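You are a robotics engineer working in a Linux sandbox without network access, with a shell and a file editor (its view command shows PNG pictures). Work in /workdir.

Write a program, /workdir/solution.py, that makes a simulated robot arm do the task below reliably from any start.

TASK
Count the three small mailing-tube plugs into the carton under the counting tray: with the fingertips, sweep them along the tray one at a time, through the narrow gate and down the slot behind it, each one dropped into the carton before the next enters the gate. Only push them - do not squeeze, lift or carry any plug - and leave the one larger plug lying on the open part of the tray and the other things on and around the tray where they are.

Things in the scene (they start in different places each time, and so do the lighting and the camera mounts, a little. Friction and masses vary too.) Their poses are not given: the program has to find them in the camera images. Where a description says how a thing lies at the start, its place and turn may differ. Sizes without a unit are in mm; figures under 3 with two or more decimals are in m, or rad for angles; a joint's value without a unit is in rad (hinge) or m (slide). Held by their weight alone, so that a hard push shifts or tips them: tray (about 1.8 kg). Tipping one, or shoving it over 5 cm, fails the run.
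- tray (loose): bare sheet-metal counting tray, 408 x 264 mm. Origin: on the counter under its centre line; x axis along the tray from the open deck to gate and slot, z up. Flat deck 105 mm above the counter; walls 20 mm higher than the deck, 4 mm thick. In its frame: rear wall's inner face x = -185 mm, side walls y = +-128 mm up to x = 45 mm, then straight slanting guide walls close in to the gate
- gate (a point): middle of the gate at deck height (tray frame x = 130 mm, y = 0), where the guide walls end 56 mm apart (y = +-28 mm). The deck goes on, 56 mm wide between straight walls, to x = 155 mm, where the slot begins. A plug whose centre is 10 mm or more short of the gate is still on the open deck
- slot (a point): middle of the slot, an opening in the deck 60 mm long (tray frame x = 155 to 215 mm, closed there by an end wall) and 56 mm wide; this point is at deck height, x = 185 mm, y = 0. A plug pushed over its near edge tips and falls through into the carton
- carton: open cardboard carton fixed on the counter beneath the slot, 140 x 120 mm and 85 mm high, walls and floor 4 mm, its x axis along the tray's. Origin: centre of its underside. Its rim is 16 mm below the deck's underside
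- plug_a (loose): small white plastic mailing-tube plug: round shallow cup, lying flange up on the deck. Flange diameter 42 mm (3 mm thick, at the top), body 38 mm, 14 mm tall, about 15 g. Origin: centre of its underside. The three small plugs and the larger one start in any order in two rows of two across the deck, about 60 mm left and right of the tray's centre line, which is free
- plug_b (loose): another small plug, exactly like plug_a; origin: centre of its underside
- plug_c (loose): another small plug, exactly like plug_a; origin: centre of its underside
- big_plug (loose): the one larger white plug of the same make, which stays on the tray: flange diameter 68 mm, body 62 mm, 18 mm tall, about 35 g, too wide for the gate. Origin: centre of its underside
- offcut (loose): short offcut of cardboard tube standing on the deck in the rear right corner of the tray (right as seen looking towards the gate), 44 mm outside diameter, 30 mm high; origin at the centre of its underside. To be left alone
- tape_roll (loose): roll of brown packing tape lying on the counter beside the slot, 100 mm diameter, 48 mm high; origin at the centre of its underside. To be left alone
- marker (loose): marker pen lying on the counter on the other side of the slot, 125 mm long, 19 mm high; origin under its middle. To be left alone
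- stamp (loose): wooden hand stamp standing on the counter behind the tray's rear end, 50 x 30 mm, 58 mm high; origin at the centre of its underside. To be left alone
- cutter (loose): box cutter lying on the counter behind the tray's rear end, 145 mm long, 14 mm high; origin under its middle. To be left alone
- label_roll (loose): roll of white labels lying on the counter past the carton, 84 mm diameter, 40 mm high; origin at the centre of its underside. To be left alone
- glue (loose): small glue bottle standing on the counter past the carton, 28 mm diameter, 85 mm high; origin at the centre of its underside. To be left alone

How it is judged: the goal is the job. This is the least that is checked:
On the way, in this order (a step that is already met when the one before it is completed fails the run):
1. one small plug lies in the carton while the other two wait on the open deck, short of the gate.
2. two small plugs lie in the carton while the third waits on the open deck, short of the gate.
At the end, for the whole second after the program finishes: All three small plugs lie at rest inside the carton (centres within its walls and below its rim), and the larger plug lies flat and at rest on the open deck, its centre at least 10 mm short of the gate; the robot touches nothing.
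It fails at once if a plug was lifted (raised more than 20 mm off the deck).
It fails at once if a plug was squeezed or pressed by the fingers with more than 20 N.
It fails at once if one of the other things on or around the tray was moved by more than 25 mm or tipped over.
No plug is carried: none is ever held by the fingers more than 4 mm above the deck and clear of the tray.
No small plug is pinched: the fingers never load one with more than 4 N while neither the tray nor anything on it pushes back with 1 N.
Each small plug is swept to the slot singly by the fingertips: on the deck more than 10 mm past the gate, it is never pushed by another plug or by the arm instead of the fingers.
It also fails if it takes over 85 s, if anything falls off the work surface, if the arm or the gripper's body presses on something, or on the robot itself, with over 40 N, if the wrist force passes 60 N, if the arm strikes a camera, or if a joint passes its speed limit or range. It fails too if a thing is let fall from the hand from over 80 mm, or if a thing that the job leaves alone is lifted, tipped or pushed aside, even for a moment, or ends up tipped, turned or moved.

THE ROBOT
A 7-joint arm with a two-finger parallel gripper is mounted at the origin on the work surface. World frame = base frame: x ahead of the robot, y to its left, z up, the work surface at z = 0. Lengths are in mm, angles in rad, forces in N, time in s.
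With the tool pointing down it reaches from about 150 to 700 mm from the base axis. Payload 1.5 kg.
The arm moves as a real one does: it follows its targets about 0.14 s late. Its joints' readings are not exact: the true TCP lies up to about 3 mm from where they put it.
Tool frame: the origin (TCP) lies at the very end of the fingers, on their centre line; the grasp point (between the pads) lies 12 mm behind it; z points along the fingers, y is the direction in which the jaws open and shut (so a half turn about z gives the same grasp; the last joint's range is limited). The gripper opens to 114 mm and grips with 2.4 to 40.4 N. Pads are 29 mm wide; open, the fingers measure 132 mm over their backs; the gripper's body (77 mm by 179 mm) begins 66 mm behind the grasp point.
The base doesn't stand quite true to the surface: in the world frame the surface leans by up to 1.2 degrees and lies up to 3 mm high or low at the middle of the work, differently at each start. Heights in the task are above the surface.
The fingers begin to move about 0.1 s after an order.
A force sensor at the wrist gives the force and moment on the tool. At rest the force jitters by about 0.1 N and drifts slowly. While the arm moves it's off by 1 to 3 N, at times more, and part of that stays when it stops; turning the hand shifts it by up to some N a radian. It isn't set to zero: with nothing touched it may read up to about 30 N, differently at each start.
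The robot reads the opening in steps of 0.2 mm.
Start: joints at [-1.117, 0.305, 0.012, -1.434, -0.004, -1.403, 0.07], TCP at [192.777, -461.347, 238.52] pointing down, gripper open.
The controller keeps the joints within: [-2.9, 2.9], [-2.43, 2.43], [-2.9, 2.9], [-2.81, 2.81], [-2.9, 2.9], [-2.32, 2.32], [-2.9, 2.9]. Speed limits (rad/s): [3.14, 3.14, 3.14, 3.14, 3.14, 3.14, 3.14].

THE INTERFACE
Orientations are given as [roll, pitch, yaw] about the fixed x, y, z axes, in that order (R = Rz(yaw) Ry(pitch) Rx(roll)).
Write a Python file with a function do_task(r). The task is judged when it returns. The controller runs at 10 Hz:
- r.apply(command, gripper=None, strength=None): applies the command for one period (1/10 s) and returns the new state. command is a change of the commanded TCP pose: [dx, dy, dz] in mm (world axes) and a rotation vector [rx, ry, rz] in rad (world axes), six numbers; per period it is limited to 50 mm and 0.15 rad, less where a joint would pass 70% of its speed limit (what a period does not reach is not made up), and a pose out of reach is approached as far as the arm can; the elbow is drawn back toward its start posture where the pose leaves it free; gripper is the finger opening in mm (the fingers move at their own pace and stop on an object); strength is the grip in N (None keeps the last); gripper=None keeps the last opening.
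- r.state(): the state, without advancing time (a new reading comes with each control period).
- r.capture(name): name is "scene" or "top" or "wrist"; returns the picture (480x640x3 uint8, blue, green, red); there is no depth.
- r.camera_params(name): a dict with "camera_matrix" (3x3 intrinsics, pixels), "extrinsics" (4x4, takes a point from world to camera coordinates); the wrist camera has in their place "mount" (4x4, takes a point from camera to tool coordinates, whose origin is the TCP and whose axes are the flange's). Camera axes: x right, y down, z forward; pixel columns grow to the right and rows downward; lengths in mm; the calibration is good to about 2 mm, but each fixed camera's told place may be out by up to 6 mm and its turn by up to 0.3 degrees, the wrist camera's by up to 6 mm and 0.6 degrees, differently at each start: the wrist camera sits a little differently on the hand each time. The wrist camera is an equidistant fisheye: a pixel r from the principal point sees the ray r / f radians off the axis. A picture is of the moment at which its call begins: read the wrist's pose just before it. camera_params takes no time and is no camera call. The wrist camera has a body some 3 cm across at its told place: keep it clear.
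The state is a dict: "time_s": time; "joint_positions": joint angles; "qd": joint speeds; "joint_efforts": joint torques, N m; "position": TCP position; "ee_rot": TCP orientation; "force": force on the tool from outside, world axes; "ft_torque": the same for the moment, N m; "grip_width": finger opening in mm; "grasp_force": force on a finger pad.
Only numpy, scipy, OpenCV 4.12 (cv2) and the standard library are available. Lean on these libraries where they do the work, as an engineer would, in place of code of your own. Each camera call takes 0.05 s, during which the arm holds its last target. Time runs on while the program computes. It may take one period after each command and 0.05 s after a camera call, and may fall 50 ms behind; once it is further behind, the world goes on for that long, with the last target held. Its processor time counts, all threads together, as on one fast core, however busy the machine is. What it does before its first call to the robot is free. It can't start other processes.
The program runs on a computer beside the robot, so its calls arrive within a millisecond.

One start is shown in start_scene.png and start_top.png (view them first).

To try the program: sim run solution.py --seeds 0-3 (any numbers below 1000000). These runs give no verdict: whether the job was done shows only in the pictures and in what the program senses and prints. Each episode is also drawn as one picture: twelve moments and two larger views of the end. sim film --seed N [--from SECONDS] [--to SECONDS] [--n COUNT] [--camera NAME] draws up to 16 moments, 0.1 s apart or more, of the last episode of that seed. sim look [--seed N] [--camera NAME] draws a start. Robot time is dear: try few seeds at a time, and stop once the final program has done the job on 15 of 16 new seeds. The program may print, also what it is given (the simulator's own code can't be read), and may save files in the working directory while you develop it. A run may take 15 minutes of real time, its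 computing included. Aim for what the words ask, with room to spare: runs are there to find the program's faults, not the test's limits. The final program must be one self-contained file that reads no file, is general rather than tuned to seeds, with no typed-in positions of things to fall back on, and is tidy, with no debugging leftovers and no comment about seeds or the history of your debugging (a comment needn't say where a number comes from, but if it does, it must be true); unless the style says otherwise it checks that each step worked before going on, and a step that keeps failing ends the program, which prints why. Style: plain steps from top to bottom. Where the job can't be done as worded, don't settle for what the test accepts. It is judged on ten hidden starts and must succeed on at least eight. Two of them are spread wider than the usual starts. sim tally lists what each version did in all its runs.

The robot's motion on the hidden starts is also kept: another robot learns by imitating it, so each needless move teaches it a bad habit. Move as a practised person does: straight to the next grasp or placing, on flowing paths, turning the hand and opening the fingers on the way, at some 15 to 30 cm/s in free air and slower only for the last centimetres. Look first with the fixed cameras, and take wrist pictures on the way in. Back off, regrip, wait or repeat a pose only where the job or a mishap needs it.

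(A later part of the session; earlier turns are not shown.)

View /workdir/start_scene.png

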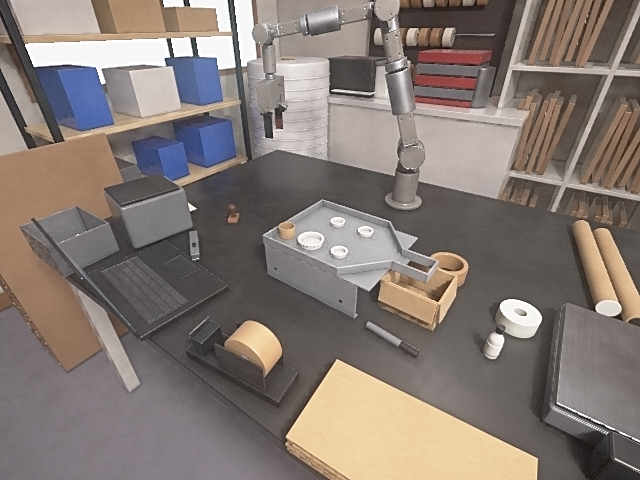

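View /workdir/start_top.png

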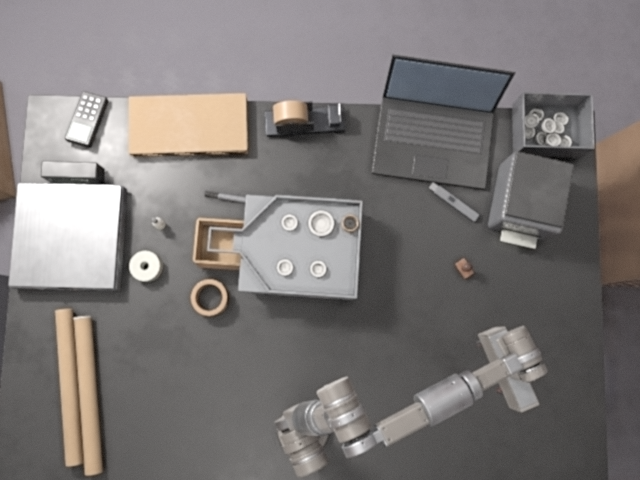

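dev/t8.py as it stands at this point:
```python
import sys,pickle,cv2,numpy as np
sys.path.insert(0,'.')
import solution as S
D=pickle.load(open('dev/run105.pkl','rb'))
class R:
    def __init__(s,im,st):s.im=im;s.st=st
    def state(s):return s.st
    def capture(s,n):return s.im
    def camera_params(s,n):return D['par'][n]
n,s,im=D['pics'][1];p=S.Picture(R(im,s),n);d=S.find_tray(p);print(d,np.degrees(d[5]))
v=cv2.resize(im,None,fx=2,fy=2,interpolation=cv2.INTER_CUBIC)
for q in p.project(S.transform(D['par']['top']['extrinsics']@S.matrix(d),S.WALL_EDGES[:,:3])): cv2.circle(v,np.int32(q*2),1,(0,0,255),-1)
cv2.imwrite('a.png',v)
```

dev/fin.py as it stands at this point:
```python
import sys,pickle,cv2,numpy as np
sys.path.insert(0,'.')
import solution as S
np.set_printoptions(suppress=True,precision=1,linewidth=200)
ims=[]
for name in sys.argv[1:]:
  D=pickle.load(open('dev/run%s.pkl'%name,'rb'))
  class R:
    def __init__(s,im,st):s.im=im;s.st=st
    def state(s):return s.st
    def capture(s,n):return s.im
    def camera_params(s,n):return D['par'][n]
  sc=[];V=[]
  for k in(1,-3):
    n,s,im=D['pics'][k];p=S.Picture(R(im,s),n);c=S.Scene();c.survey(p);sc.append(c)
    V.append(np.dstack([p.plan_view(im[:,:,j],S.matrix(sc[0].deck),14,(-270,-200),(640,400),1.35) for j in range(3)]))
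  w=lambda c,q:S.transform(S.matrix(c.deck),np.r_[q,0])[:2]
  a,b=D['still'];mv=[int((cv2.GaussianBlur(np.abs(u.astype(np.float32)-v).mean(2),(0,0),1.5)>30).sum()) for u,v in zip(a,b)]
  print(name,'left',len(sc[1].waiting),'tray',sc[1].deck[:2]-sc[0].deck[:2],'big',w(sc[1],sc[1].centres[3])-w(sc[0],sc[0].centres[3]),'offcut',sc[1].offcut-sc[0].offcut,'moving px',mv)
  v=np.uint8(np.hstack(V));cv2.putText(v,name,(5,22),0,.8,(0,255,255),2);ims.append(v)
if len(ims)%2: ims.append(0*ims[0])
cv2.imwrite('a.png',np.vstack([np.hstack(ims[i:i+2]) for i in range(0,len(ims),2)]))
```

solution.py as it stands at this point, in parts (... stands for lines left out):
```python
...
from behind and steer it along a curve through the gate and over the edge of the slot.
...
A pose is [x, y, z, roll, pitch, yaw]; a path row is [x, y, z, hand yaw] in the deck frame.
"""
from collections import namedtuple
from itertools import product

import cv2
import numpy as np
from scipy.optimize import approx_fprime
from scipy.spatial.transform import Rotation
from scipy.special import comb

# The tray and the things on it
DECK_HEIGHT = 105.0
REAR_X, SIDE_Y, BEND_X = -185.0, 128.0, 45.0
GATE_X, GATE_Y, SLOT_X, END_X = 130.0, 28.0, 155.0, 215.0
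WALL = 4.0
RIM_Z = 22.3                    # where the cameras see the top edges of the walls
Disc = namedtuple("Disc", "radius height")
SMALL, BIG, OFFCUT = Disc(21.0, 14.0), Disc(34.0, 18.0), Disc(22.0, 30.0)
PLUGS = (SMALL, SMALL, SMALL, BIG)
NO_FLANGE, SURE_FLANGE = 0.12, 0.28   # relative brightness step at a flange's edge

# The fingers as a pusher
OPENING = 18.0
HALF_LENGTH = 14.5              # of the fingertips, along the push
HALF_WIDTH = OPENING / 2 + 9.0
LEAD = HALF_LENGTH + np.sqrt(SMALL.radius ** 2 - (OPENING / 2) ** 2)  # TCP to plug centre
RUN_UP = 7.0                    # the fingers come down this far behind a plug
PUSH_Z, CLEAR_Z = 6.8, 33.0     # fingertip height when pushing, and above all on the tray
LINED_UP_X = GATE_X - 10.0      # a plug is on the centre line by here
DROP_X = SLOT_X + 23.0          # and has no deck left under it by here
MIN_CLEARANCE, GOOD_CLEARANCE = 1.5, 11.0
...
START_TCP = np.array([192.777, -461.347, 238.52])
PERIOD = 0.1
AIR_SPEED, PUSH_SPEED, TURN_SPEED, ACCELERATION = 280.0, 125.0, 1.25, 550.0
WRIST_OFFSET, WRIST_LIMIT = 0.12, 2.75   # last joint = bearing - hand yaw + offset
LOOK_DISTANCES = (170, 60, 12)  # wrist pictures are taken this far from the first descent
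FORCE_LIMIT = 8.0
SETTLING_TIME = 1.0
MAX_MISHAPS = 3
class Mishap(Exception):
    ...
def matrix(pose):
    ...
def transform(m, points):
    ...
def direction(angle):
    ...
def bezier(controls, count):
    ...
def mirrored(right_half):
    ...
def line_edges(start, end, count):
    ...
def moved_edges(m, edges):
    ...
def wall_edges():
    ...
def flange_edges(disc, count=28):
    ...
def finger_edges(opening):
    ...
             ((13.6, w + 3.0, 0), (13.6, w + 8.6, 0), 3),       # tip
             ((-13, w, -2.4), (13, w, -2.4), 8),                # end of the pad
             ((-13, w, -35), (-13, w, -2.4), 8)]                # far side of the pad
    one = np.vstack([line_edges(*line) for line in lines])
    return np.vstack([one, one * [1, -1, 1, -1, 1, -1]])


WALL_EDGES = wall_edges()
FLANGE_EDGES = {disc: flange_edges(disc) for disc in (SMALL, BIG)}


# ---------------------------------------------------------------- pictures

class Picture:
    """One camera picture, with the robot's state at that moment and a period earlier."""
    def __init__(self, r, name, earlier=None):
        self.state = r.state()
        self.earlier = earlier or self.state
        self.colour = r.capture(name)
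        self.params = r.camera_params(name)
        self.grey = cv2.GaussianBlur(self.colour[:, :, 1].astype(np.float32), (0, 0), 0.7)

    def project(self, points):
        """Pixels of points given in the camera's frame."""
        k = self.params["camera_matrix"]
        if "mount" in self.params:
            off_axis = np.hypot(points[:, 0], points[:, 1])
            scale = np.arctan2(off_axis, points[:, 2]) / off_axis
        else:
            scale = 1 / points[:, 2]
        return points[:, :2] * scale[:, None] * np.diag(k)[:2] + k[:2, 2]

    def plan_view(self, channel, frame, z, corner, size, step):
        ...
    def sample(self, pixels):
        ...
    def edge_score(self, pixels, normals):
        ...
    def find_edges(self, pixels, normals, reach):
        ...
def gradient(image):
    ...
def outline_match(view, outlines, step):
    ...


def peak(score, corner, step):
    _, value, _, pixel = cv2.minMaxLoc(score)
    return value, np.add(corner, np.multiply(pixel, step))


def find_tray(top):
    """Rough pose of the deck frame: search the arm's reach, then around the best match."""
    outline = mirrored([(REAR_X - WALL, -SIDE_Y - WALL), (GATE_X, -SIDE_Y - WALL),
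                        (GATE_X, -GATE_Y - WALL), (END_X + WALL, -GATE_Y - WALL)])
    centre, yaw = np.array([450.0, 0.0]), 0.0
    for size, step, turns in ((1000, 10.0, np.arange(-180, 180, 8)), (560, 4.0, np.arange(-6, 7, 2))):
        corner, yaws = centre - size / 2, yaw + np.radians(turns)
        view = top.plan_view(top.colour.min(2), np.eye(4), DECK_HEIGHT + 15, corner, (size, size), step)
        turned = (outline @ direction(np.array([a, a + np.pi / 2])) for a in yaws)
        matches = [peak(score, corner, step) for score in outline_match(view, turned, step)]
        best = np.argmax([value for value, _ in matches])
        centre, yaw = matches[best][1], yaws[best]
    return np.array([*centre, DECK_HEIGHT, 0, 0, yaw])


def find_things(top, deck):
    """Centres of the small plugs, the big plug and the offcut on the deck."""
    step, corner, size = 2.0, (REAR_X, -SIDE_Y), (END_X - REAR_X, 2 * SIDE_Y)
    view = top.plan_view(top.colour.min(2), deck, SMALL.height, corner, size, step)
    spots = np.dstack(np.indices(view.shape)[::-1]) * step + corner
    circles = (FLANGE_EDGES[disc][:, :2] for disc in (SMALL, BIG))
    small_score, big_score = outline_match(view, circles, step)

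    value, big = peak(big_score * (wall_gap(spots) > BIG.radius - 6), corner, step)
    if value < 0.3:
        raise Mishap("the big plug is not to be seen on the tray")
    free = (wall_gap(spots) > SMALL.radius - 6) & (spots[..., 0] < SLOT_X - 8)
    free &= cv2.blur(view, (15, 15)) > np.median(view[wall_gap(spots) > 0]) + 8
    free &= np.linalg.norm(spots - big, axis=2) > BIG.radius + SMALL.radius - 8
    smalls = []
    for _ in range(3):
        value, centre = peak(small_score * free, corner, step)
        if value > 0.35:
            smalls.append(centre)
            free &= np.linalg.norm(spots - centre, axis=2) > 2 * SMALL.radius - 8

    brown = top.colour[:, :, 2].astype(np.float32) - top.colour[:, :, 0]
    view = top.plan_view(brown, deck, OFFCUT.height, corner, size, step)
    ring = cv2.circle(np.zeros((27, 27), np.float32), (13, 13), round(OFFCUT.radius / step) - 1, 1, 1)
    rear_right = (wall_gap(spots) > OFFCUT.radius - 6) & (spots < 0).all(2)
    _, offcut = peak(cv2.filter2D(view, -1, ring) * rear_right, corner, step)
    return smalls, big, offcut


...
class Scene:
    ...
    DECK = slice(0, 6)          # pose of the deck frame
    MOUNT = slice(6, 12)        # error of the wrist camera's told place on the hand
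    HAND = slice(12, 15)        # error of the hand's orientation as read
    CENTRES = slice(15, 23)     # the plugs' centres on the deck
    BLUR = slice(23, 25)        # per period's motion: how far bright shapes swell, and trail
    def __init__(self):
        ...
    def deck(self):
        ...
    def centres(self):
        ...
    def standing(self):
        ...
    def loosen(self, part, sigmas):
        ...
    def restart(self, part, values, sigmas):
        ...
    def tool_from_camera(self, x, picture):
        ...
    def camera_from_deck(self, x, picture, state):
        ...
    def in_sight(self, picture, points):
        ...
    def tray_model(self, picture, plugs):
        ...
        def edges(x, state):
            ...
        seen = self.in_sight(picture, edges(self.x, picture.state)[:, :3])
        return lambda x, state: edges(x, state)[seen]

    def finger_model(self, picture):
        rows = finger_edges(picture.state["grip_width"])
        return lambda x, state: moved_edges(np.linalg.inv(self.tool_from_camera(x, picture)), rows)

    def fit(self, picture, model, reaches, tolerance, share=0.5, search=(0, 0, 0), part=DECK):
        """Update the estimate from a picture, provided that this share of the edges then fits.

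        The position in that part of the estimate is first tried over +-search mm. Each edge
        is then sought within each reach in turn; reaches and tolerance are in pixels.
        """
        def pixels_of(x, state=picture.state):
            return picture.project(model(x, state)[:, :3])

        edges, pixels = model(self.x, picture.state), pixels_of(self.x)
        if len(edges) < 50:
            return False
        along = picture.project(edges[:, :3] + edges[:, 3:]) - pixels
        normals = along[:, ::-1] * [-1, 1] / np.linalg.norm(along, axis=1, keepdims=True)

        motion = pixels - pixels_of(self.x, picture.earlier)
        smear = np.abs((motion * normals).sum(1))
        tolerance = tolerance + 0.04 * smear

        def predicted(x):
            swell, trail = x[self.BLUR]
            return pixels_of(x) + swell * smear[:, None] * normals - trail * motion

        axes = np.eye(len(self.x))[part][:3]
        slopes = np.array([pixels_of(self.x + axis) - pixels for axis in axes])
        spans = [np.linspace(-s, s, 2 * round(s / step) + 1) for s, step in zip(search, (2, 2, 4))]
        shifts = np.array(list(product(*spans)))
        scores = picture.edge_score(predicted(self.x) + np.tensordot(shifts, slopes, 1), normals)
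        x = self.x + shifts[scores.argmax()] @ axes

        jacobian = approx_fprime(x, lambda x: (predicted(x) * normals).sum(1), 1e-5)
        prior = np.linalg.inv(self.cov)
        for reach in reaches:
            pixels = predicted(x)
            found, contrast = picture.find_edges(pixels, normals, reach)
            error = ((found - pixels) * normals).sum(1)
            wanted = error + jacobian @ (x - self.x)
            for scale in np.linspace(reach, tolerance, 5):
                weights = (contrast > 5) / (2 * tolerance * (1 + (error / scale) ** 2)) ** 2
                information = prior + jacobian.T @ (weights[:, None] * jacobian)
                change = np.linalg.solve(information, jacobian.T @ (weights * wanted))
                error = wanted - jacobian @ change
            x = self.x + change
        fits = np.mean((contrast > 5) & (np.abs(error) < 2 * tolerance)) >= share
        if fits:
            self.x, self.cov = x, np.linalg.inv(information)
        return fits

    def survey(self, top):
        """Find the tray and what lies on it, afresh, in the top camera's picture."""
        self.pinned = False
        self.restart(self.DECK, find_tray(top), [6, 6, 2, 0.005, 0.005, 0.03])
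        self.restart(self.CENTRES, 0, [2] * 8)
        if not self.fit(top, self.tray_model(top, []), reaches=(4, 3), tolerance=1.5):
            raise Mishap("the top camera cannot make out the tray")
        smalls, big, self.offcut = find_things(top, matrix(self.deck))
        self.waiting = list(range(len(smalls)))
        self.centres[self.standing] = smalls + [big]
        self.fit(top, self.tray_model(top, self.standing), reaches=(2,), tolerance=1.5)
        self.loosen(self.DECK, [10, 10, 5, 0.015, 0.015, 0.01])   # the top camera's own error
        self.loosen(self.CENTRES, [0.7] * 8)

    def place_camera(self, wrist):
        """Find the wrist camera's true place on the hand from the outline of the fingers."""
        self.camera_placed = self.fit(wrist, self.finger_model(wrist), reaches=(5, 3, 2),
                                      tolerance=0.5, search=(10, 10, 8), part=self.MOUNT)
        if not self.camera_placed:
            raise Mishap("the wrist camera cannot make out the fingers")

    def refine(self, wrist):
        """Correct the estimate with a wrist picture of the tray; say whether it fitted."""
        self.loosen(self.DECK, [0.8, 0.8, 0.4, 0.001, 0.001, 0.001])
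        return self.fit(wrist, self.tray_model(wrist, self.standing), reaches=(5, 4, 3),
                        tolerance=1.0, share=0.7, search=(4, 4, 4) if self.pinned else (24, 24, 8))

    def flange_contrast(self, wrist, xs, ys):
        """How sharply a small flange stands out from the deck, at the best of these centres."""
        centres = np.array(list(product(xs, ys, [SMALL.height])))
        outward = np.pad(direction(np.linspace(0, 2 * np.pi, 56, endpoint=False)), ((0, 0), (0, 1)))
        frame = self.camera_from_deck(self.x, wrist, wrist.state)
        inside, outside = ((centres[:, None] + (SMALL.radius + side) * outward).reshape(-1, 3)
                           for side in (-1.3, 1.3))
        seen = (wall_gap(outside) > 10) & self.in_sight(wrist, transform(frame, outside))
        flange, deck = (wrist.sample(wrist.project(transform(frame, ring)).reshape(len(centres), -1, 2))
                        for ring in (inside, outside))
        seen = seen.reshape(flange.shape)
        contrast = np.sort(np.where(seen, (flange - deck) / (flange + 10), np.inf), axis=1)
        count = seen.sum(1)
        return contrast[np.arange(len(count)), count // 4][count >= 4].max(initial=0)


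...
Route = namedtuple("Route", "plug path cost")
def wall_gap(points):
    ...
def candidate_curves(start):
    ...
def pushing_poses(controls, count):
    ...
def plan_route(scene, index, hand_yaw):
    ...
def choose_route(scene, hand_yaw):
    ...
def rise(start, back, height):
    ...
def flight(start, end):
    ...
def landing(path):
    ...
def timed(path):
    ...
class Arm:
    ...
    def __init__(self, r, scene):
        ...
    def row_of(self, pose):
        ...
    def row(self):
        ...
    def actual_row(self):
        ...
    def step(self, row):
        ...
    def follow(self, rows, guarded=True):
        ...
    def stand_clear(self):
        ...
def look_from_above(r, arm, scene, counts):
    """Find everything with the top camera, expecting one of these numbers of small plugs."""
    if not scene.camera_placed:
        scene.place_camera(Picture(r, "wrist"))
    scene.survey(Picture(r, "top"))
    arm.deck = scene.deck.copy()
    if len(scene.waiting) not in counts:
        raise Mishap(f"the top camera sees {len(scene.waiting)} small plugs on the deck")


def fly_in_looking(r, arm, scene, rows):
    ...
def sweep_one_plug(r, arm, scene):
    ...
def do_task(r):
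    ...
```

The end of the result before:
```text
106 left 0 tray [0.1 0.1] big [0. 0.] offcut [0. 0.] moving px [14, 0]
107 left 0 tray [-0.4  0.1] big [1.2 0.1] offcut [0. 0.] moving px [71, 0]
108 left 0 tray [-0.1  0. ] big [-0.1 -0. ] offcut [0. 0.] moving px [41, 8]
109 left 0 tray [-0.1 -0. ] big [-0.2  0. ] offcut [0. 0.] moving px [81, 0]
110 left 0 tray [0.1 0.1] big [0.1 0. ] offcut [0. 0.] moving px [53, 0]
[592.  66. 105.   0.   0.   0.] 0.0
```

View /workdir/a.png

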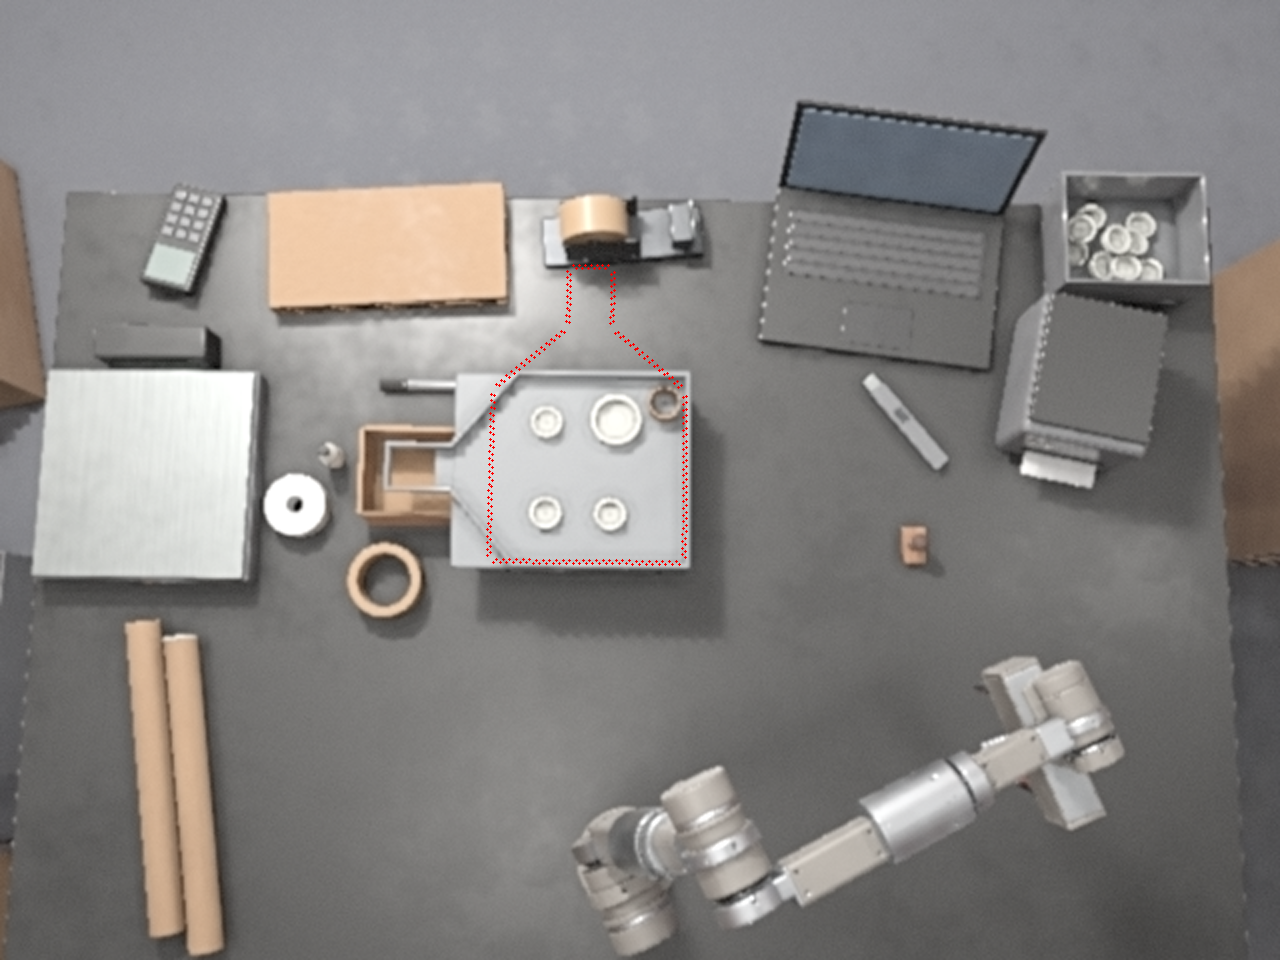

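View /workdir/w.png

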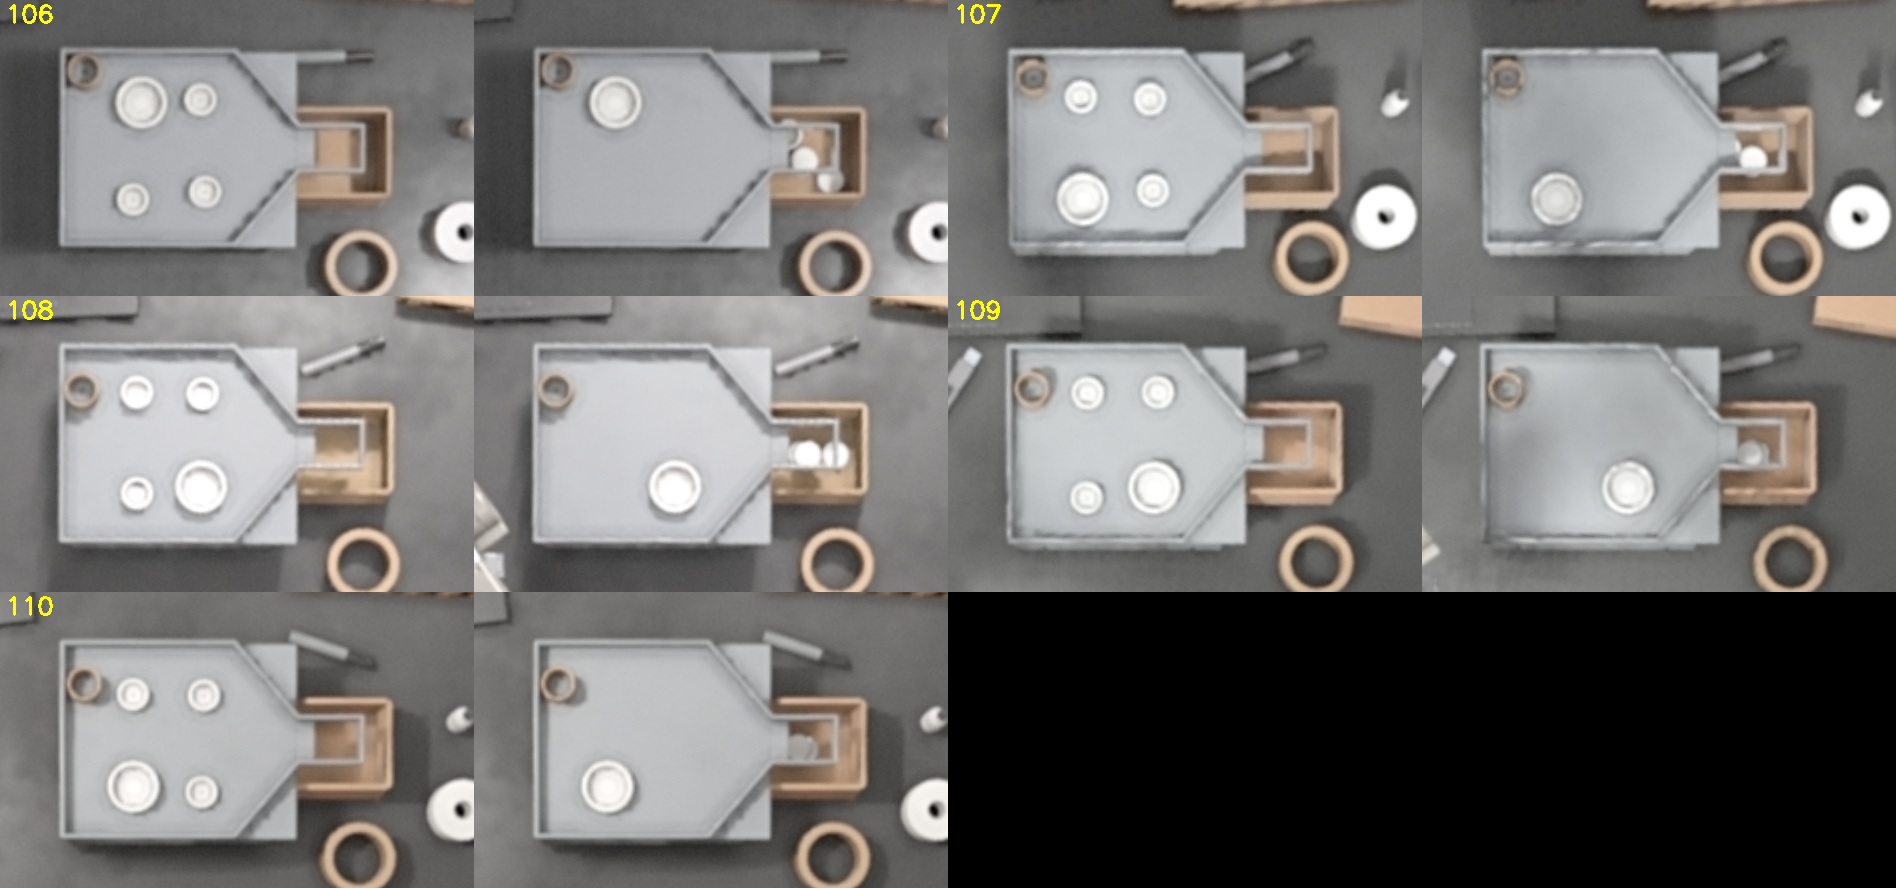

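```bash
cd /workdir; python3 - <<'E'
exec(open('dev/edit.py').read())
between("def find_tray(top):","def find_things",'''def match_tray(top, centre, size, step, yaws):
    """Best score and deck pose of the tray's outline at each yaw, in a square about centre."""
    outline = mirrored([(REAR_X - WALL, -SIDE_Y - WALL), (GATE_X, -SIDE_Y - WALL),
                        (GATE_X, -GATE_Y - WALL), (END_X + WALL, -GATE_Y - WALL)])
    corner = np.subtract(centre, size / 2)
    view = top.plan_view(top.colour.min(2), np.eye(4), DECK_HEIGHT + 15, corner, (size, size), step)
    turned = (outline @ direction(np.array([yaw, yaw + np.pi / 2])) for yaw in yaws)
    scores, places = zip(*(peak(score, corner, step) for score in outline_match(view, turned, step)))
    return np.array(scores), np.array([[*xy, DECK_HEIGHT, 0, 0, yaw] for xy, yaw in zip(places, yaws)])


def tray_guesses(top):
    """Rough poses of the deck frame anywhere within the arm's reach, the likeliest first."""
    scores, poses = match_tray(top, (450, 0), 1000, 10.0, np.radians(np.arange(-180, 180, 6)))
    summits = np.flatnonzero(scores == maximum_filter1d(scores, 7, mode="wrap"))
    for pose in poses[summits[np.argsort(-scores[summits])][:5]]:
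        fine_scores, fine = match_tray(top, pose[:2], 560, 4.0, pose[5] + np.radians(np.arange(-6, 7, 2)))
        yield fine[fine_scores.argmax()]


''')
rep("from scipy.optimize","from scipy.ndimage import maximum_filter1d\nfrom scipy.optimize")
between("    def fit(self","        def pixels_of",'''    def fit(self, picture, model, reaches, tolerance, enough, search=(0, 0, 0), part=DECK):
        """Return the share of a model's edges that fit; if enough do, update the estimate.

        The position in that part of the estimate is first tried over +-search mm. Each edge
        is then sought within each reach in turn; reaches and tolerance are in pixels.
        """
''')
rep("            return False\n","            return 0.0\n")
between("        fits = np.mean(","        smalls, big, self.offcut",'''        share = np.mean((contrast > 5) & (np.abs(error) < 2 * tolerance))
        if share >= enough:
            self.x, self.cov = x, np.linalg.inv(information)
        return share

    def try_tray(self, top, guess):
        """Fit the tray's walls from a rough pose; return the share of their edges that fit."""
        self.restart(self.DECK, guess, [6, 6, 2, 0.005, 0.005, 0.03])
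        return self.fit(top, self.tray_model(top, []), reaches=(4, 3), tolerance=1.5, enough=0)

    def survey(self, top):
        """Find the tray and what lies on it, afresh, in the top camera's picture."""
        self.pinned = False
        self.restart(self.CENTRES, 0, [2] * 8)
        tried = {}
        for guess in tray_guesses(top):
            tried[self.try_tray(top, guess)] = guess
            if max(tried) > GOOD_FIT:
                break
        if self.try_tray(top, tried[max(tried)]) < POOR_FIT:
            raise Mishap("the top camera cannot make out the tray")
''')
rep("reaches=(2,), tolerance=1.5)","reaches=(2,), tolerance=1.5, enough=POOR_FIT)")
between("        self.camera_placed = self.fit(","    def flange_contrast",'''        share = self.fit(wrist, self.finger_model(wrist), reaches=(5, 3, 2), tolerance=0.5,
                         enough=POOR_FIT, search=(10, 10, 8), part=self.MOUNT)
        if share < POOR_FIT:
            raise Mishap("the wrist camera cannot make out the fingers")
        self.camera_placed = True

    def refine(self, wrist):
        """Correct the estimate with a wrist picture of the tray; say whether it fitted."""
        self.loosen(self.DECK, [0.8, 0.8, 0.4, 0.001, 0.001, 0.001])
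        share = self.fit(wrist, self.tray_model(wrist, self.standing), reaches=(5, 4, 3), tolerance=1.0,
                         enough=GOOD_FIT, search=(4, 4, 4) if self.pinned else (24, 24, 8))
        return share >= GOOD_FIT

''')
rep("NO_FLANGE, SURE_FLANGE = 0.12, 0.28   #","\n# Judging pictures\nPOOR_FIT, GOOD_FIT = 0.45, 0.7        # share of a model's edges found in a picture\nNO_FLANGE, SURE_FLANGE = 0.12, 0.28   #")
save()
E
mkdir -p dev/looks; time (for s in $(seq 200 279); do f=$(sim look --seed $s --camera top | sed 's/picture: //'); mv $f dev/looks/top$s.png; done)
cat > dev/t9.py <<'E'
import sys,pickle,cv2,numpy as np,glob,time
sys.path.insert(0,'.')
import solution as S
np.set_printoptions(suppress=True,precision=2,linewidth=220)
class R:
    def __init__(s,im,st):s.im=im;s.st=st
    def state(s):return s.st
    def capture(s,n):return s.im
    def camera_params(s,n):return D['par'][n]
D=pickle.load(open('dev/run105.pkl','rb'));st=D['pics'][1][1]
items=[('105',D['pics'][1][2])]+[(f[-7:-4],cv2.imread(f)) for f in sorted(glob.glob('dev/looks/top*.png'))]
pk=S.peak;vals=[]
def peak(a,b,c):
    v=pk(a,b,c)
    if c==2: vals.append(v[0])
    return v
S.peak=peak;T=[];ims=[]
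for name,im in items:
    p=S.Picture(R(im,st),'top');sc=S.Scene();vals.clear()
    sh=[(round(float(sc.try_tray(p,g)),2),round(np.degrees(g[5]))) for g in S.tray_guesses(p)]
    try: sc.survey(p)
    except S.Mishap as e: print(name,'FAIL',e,sh);continue
    v=p.plan_view(im.min(2),S.matrix(sc.deck),14,(-185,-128),(400,256),2);b=cv2.blur(v,(15,15));sp=np.dstack(np.indices(v.shape)[::-1])*2+(-185,-128)
    wh=min(float(b[int((c[1]+128)/2),int((c[0]+185)/2)]-np.median(v[S.wall_gap(sp)>0])) for c in sc.centres[sc.waiting])
    good=max(sh)[0];wrong=sorted(sh)[-2][0];T.append([good,wrong,vals[0],min(vals[1:4]),wh,*sc.deck[:2],np.degrees(sc.deck[5]),*sc.offcut,abs(sc.centres[:,1]).min(),abs(sc.centres[:,1]).max()])
    if sh[0]!=max(sh) or good<.8 or len(sc.waiting)!=3 or min(vals[:4])<.48 or wh<16: print(name,sh,len(sc.waiting),np.array(vals[:4]),wh)
    v=np.uint8(np.dstack([p.plan_view(im[:,:,k],S.matrix(sc.deck),18,(-200,-145),(430,290),2) for k in range(3)]));px=lambda q:np.int32((np.array(q)-[-200,-145])/2+.5)
    for i in sc.standing: cv2.circle(v,px(sc.centres[i]),2,(0,0,255) if i<3 else (255,0,0),-1)
    cv2.circle(v,px(sc.offcut),2,(0,255,0),-1);ims.append(v)
    yaw=-1.17-sc.deck[5]
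    try:
        while sc.waiting: r=S.choose_route(sc,yaw);yaw=r.path[-1,3];sc.waiting.remove(r.plug);T[-1].append(r.cost)
    except S.Mishap as e: print(name,e)
T=np.array([t for t in T if len(t)==15]);print(T.min(0),T.max(0),sep='\n')
while len(ims)%9: ims.append(0*ims[0])
cv2.imwrite('a.png',np.vstack([np.hstack(ims[i:i+9]) for i in range(0,len(ims),9)]))
E
OMP_NUM_THREADS=1 python3 dev/t9.py
```

View /workdir/a.png

```text
105 [(0.35, 2), (0.74, 90), (0.45, -90), (0.27, -150), (0.23, 156)] 3 [0.59 0.49 0.49 0.45] 11.951644897460938
204 [(0.79, 82), (0.51, -98), (0.35, -6), (0.31, -148), (0.27, 114)] 3 [0.63 0.6  0.6  0.59] 29.986587524414062
209 [(0.46, 4), (0.27, 28), (0.25, -174), (0.51, -84), (0.31, 88)] 3 [0.59 0.57 0.56 0.54] 26.684295654296875
209 no plug can be pushed to the gate without touching something else
212 [(0.79, 100), (0.49, -80), (0.24, 162), (0.43, 10), (0.18, 42)] 3 [0.62 0.61 0.6  0.58] 23.519012451171875
213 [(0.38, -4), (0.19, -174), (0.75, 86), (0.49, -94), (0.28, -144)] 3 [0.6  0.58 0.57 0.56] 34.799560546875
225 [(0.79, 80), (0.5, -100), (0.47, -10), (0.25, -138), (0.21, -176)] 3 [0.65 0.61 0.61 0.6 ] 35.28547668457031
242 [(0.75, 86), (0.47, -94), (0.22, 16), (0.25, 146), (0.26, -142)] 3 [0.62 0.6  0.58 0.58] 30.094436645507812
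247 [(0.78, 94), (0.48, -86), (0.22, 176), (0.2, 34), (0.29, -132)] 3 [0.62 0.61 0.61 0.58] 33.74555969238281
250 [(0.78, 96), (0.48, -84), (0.22, 170), (0.17, -50), (0.29, 18)] 3 [0.62 0.63 0.63 0.6 ] 42.781097412109375
254 [(0.79, 82), (0.5, -98), (0.25, -166), (0.23, 140), (0.33, -10)] 3 [0.61 0.59 0.58 0.55] 26.497573852539062
268 [(0.78, 94), (0.5, -86), (0.45, 4), (0.24, 22), (0.27, -180)] 3 [0.66 0.64 0.62 0.62] 35.97822570800781
274 [(0.85, 74), (0.52, -106), (0.36, -16), (0.32, -156), (0.36, 164)] 3 [0.6  0.53 0.52 0.49] 11.42596435546875
[   0.74    0.44    0.55    0.45   11.43  456.18 -127.06   72.64 -159.   -100.     54.26   61.88   44.79   55.43   61.4 ]
[   0.95    0.58    0.69    0.63   44.49  600.11  150.54  107.8  -151.    -64.     65.72   73.67   95.43  130.6   355.83]

real	5m38.299s
user	0m5.012s
sys	0m1.712s
```

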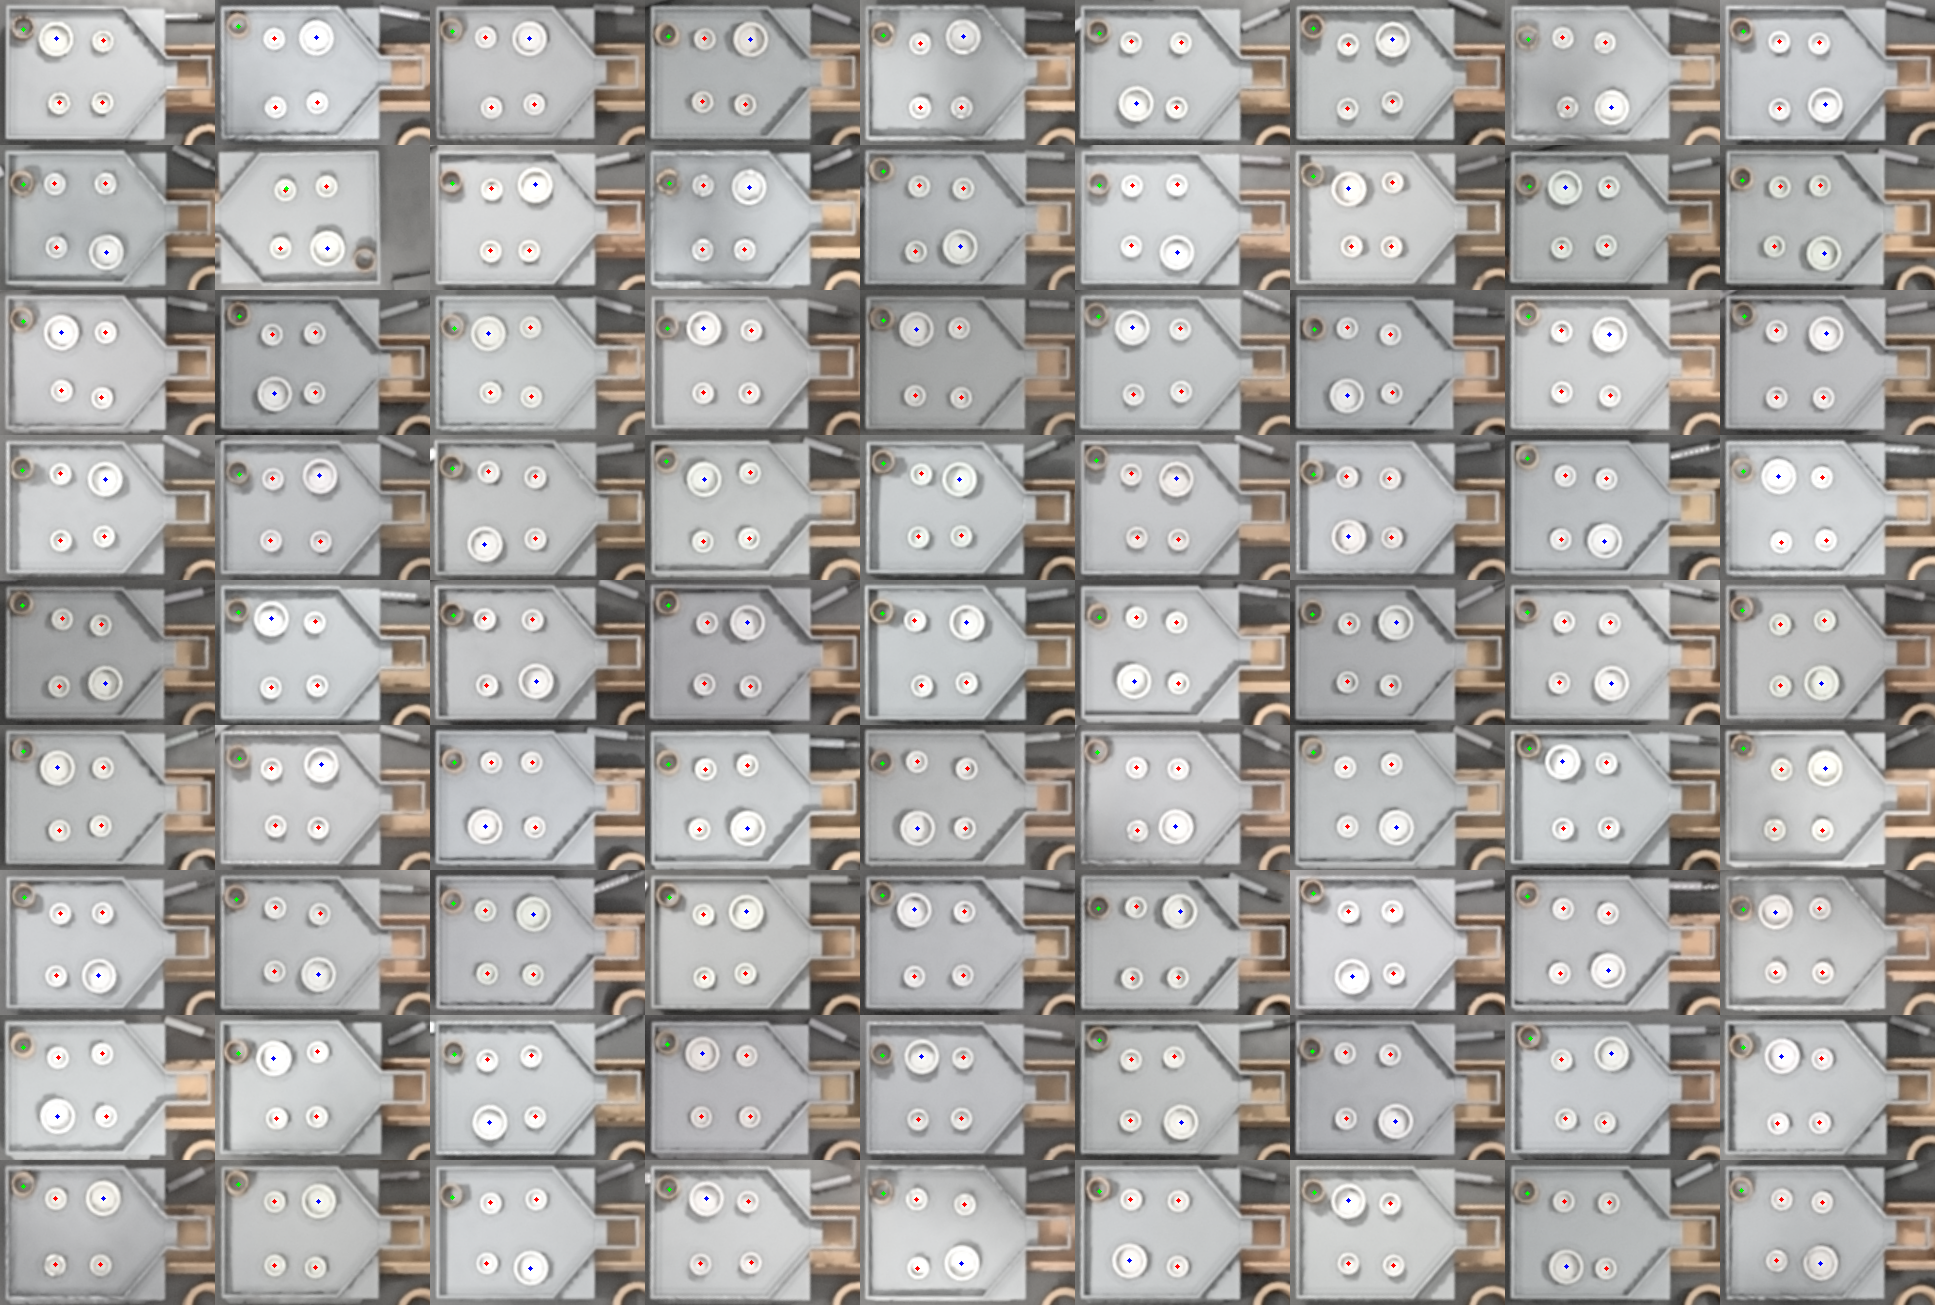

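```bash
cd /workdir; python3 - <<'E'
exec(open('dev/edit.py').read())
between("def match_tray(","def tray_guesses",'''def match_tray(top, centre, size, step, yaws):
    """Best score and deck pose of the grey tray and its brown carton at each of these yaws."""
    corner = np.subtract(centre, size / 2)

    def scores_of(outline, channel, z):
        view = top.plan_view(channel, np.eye(4), z, corner, (size, size), step)
        turned = (outline @ direction(np.array([yaw, yaw + np.pi / 2])) for yaw in yaws)
        return np.array(list(outline_match(view, turned, step)))

    maps = scores_of(TRAY_OUTLINE, top.whiteness(), DECK_HEIGHT + 15)
    maps += 0.4 * scores_of(CARTON_OUTLINE, top.brownness(), CARTON_HEIGHT)
    scores, places = zip(*(peak(score, corner, step) for score in maps))
    return np.array(scores), np.array([[*xy, DECK_HEIGHT, 0, 0, yaw] for xy, yaw in zip(places, yaws)])


''')
rep("WALL_EDGES = wall_edges()\n","""TRAY_OUTLINE = mirrored([(REAR_X - WALL, -SIDE_Y - WALL), (GATE_X, -SIDE_Y - WALL),
                         (GATE_X, -GATE_Y - WALL), (END_X + WALL, -GATE_Y - WALL)])
CARTON_OUTLINE = mirrored([(GATE_X, -CARTON_Y), (CARTON_END_X, -CARTON_Y)])
WALL_EDGES = wall_edges()
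""")
rep("WALL = 4.0\n","CARTON_END_X, CARTON_Y, CARTON_HEIGHT = 255.0, 60.0, 85.0\nWALL = 4.0\n")
rep("    def project(self, points):",'''    def whiteness(self):
        return self.colour.min(2)

    def brownness(self):
        return cv2.subtract(self.colour[:, :, 2], self.colour[:, :, 0])

    def project(self, points):''')
rep("top.plan_view(top.colour.min(2), deck,","top.plan_view(top.whiteness(), deck,")
rep("""    brown = top.colour[:, :, 2].astype(np.float32) - top.colour[:, :, 0]
    view = top.plan_view(brown,""","    view = top.plan_view(top.brownness(),")
rep('''def find_things(top, deck):
    """Centres of the small plugs, the big plug and the offcut on the deck."""''','''def find_things(top, deck, least):
    """Centres of the small plugs (least are expected for sure), the big plug and the offcut."""''')
rep("    free &= cv2.blur(view, (15, 15)) > np.median(view[wall_gap(spots) > 0]) + 8\n","")
rep("if value > 0.35:","if value > (0.3 if len(smalls) < least else 0.42):")
rep("def survey(self, top):","def survey(self, top, least):");rep("find_things(top, matrix(self.deck))","find_things(top, matrix(self.deck), least)")
rep('scene.survey(Picture(r, "top"))','scene.survey(Picture(r, "top"), min(counts))')
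between("POOR_FIT, GOOD_FIT =","NO_FLANGE,","FINGER_FIT, POOR_FIT, GOOD_FIT = 0.4, 0.6, 0.7   # share of a model's edges found in a picture\n")
rep("NO_FLANGE, SURE_FLANGE = 0.12, 0.28   #","NO_FLANGE, SURE_FLANGE = 0.12, 0.28              #")
rep("""enough=POOR_FIT, search=(10, 10, 8), part=self.MOUNT)
        if share < POOR_FIT:""","""enough=FINGER_FIT, search=(10, 10, 8), part=self.MOUNT)
        if share < FINGER_FIT:""")
save()
E
sed -i 's/sc.survey(p)/sc.survey(p,3)/; s/ or wh<16//; s/good<.8/good<.76/' dev/t9.py; sed -i 's/c.survey(p);/c.survey(p,3 if k==1 else 0);/' dev/fin.py
OMP_NUM_THREADS=1 python3 dev/t9.py; cp a.png w.png; python3 dev/fin.py 101 102 103 104 106 107 108 109 110
```

View /workdir/w.png

```text
105 [(0.74, 90), (0.16, 30), (0.33, -178), (0.16, -122), (0.44, -90)] 3 [0.59 0.49 0.49 0.45] 11.951644897460938
213 [(0.75, 86), (0.17, 6), (0.2, -94), (0.14, -174), (0.25, -34)] 3 [0.6  0.58 0.57 0.56] 34.799560546875
242 [(0.75, 86), (0.47, -94), (0.26, -34), (0.27, 174), (0.28, 36)] 3 [0.62 0.6  0.58 0.58] 30.094436645507812
[   0.74    0.25    0.55    0.45   11.44  456.18 -126.91   72.64 -159.   -100.     54.26   61.88   44.81   55.44   61.4 ]
[   0.95    0.58    0.68    0.63   44.49  600.11  150.54  107.81 -151.    -64.     65.72   73.67   95.43  130.6   357.  ]
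101 left 0 tray [-0.1 -0. ] big [ 0. -0.] offcut [-2.  0.] moving px [112, 0]
102 left 0 tray [0.1 0.2] big [0.1 0.1] offcut [0. 0.] moving px [1526, 525]
103 left 0 tray [-0.6  0.1] big [-0.4  0.1] offcut [-2.  0.] moving px [241, 50]
104 left 0 tray [ 0.2 -0.1] big [ 0.2 -0. ] offcut [0. 0.] moving px [133, 0]
106 left 0 tray [0.2 0.1] big [ 0. -0.] offcut [0. 0.] moving px [14, 0]
107 left 0 tray [-0.4  0.2] big [ 0. -0.] offcut [0. 0.] moving px [71, 0]
108 left 0 tray [-0.1  0.1] big [-0.1  0. ] offcut [0. 0.] moving px [41, 8]
109 left 0 tray [-0.1  0.1] big [-0.2  0.1] offcut [0. 0.] moving px [81, 0]
110 left 0 tray [0.1 0.1] big [0.1 0. ] offcut [0. 0.] moving px [53, 0]
```

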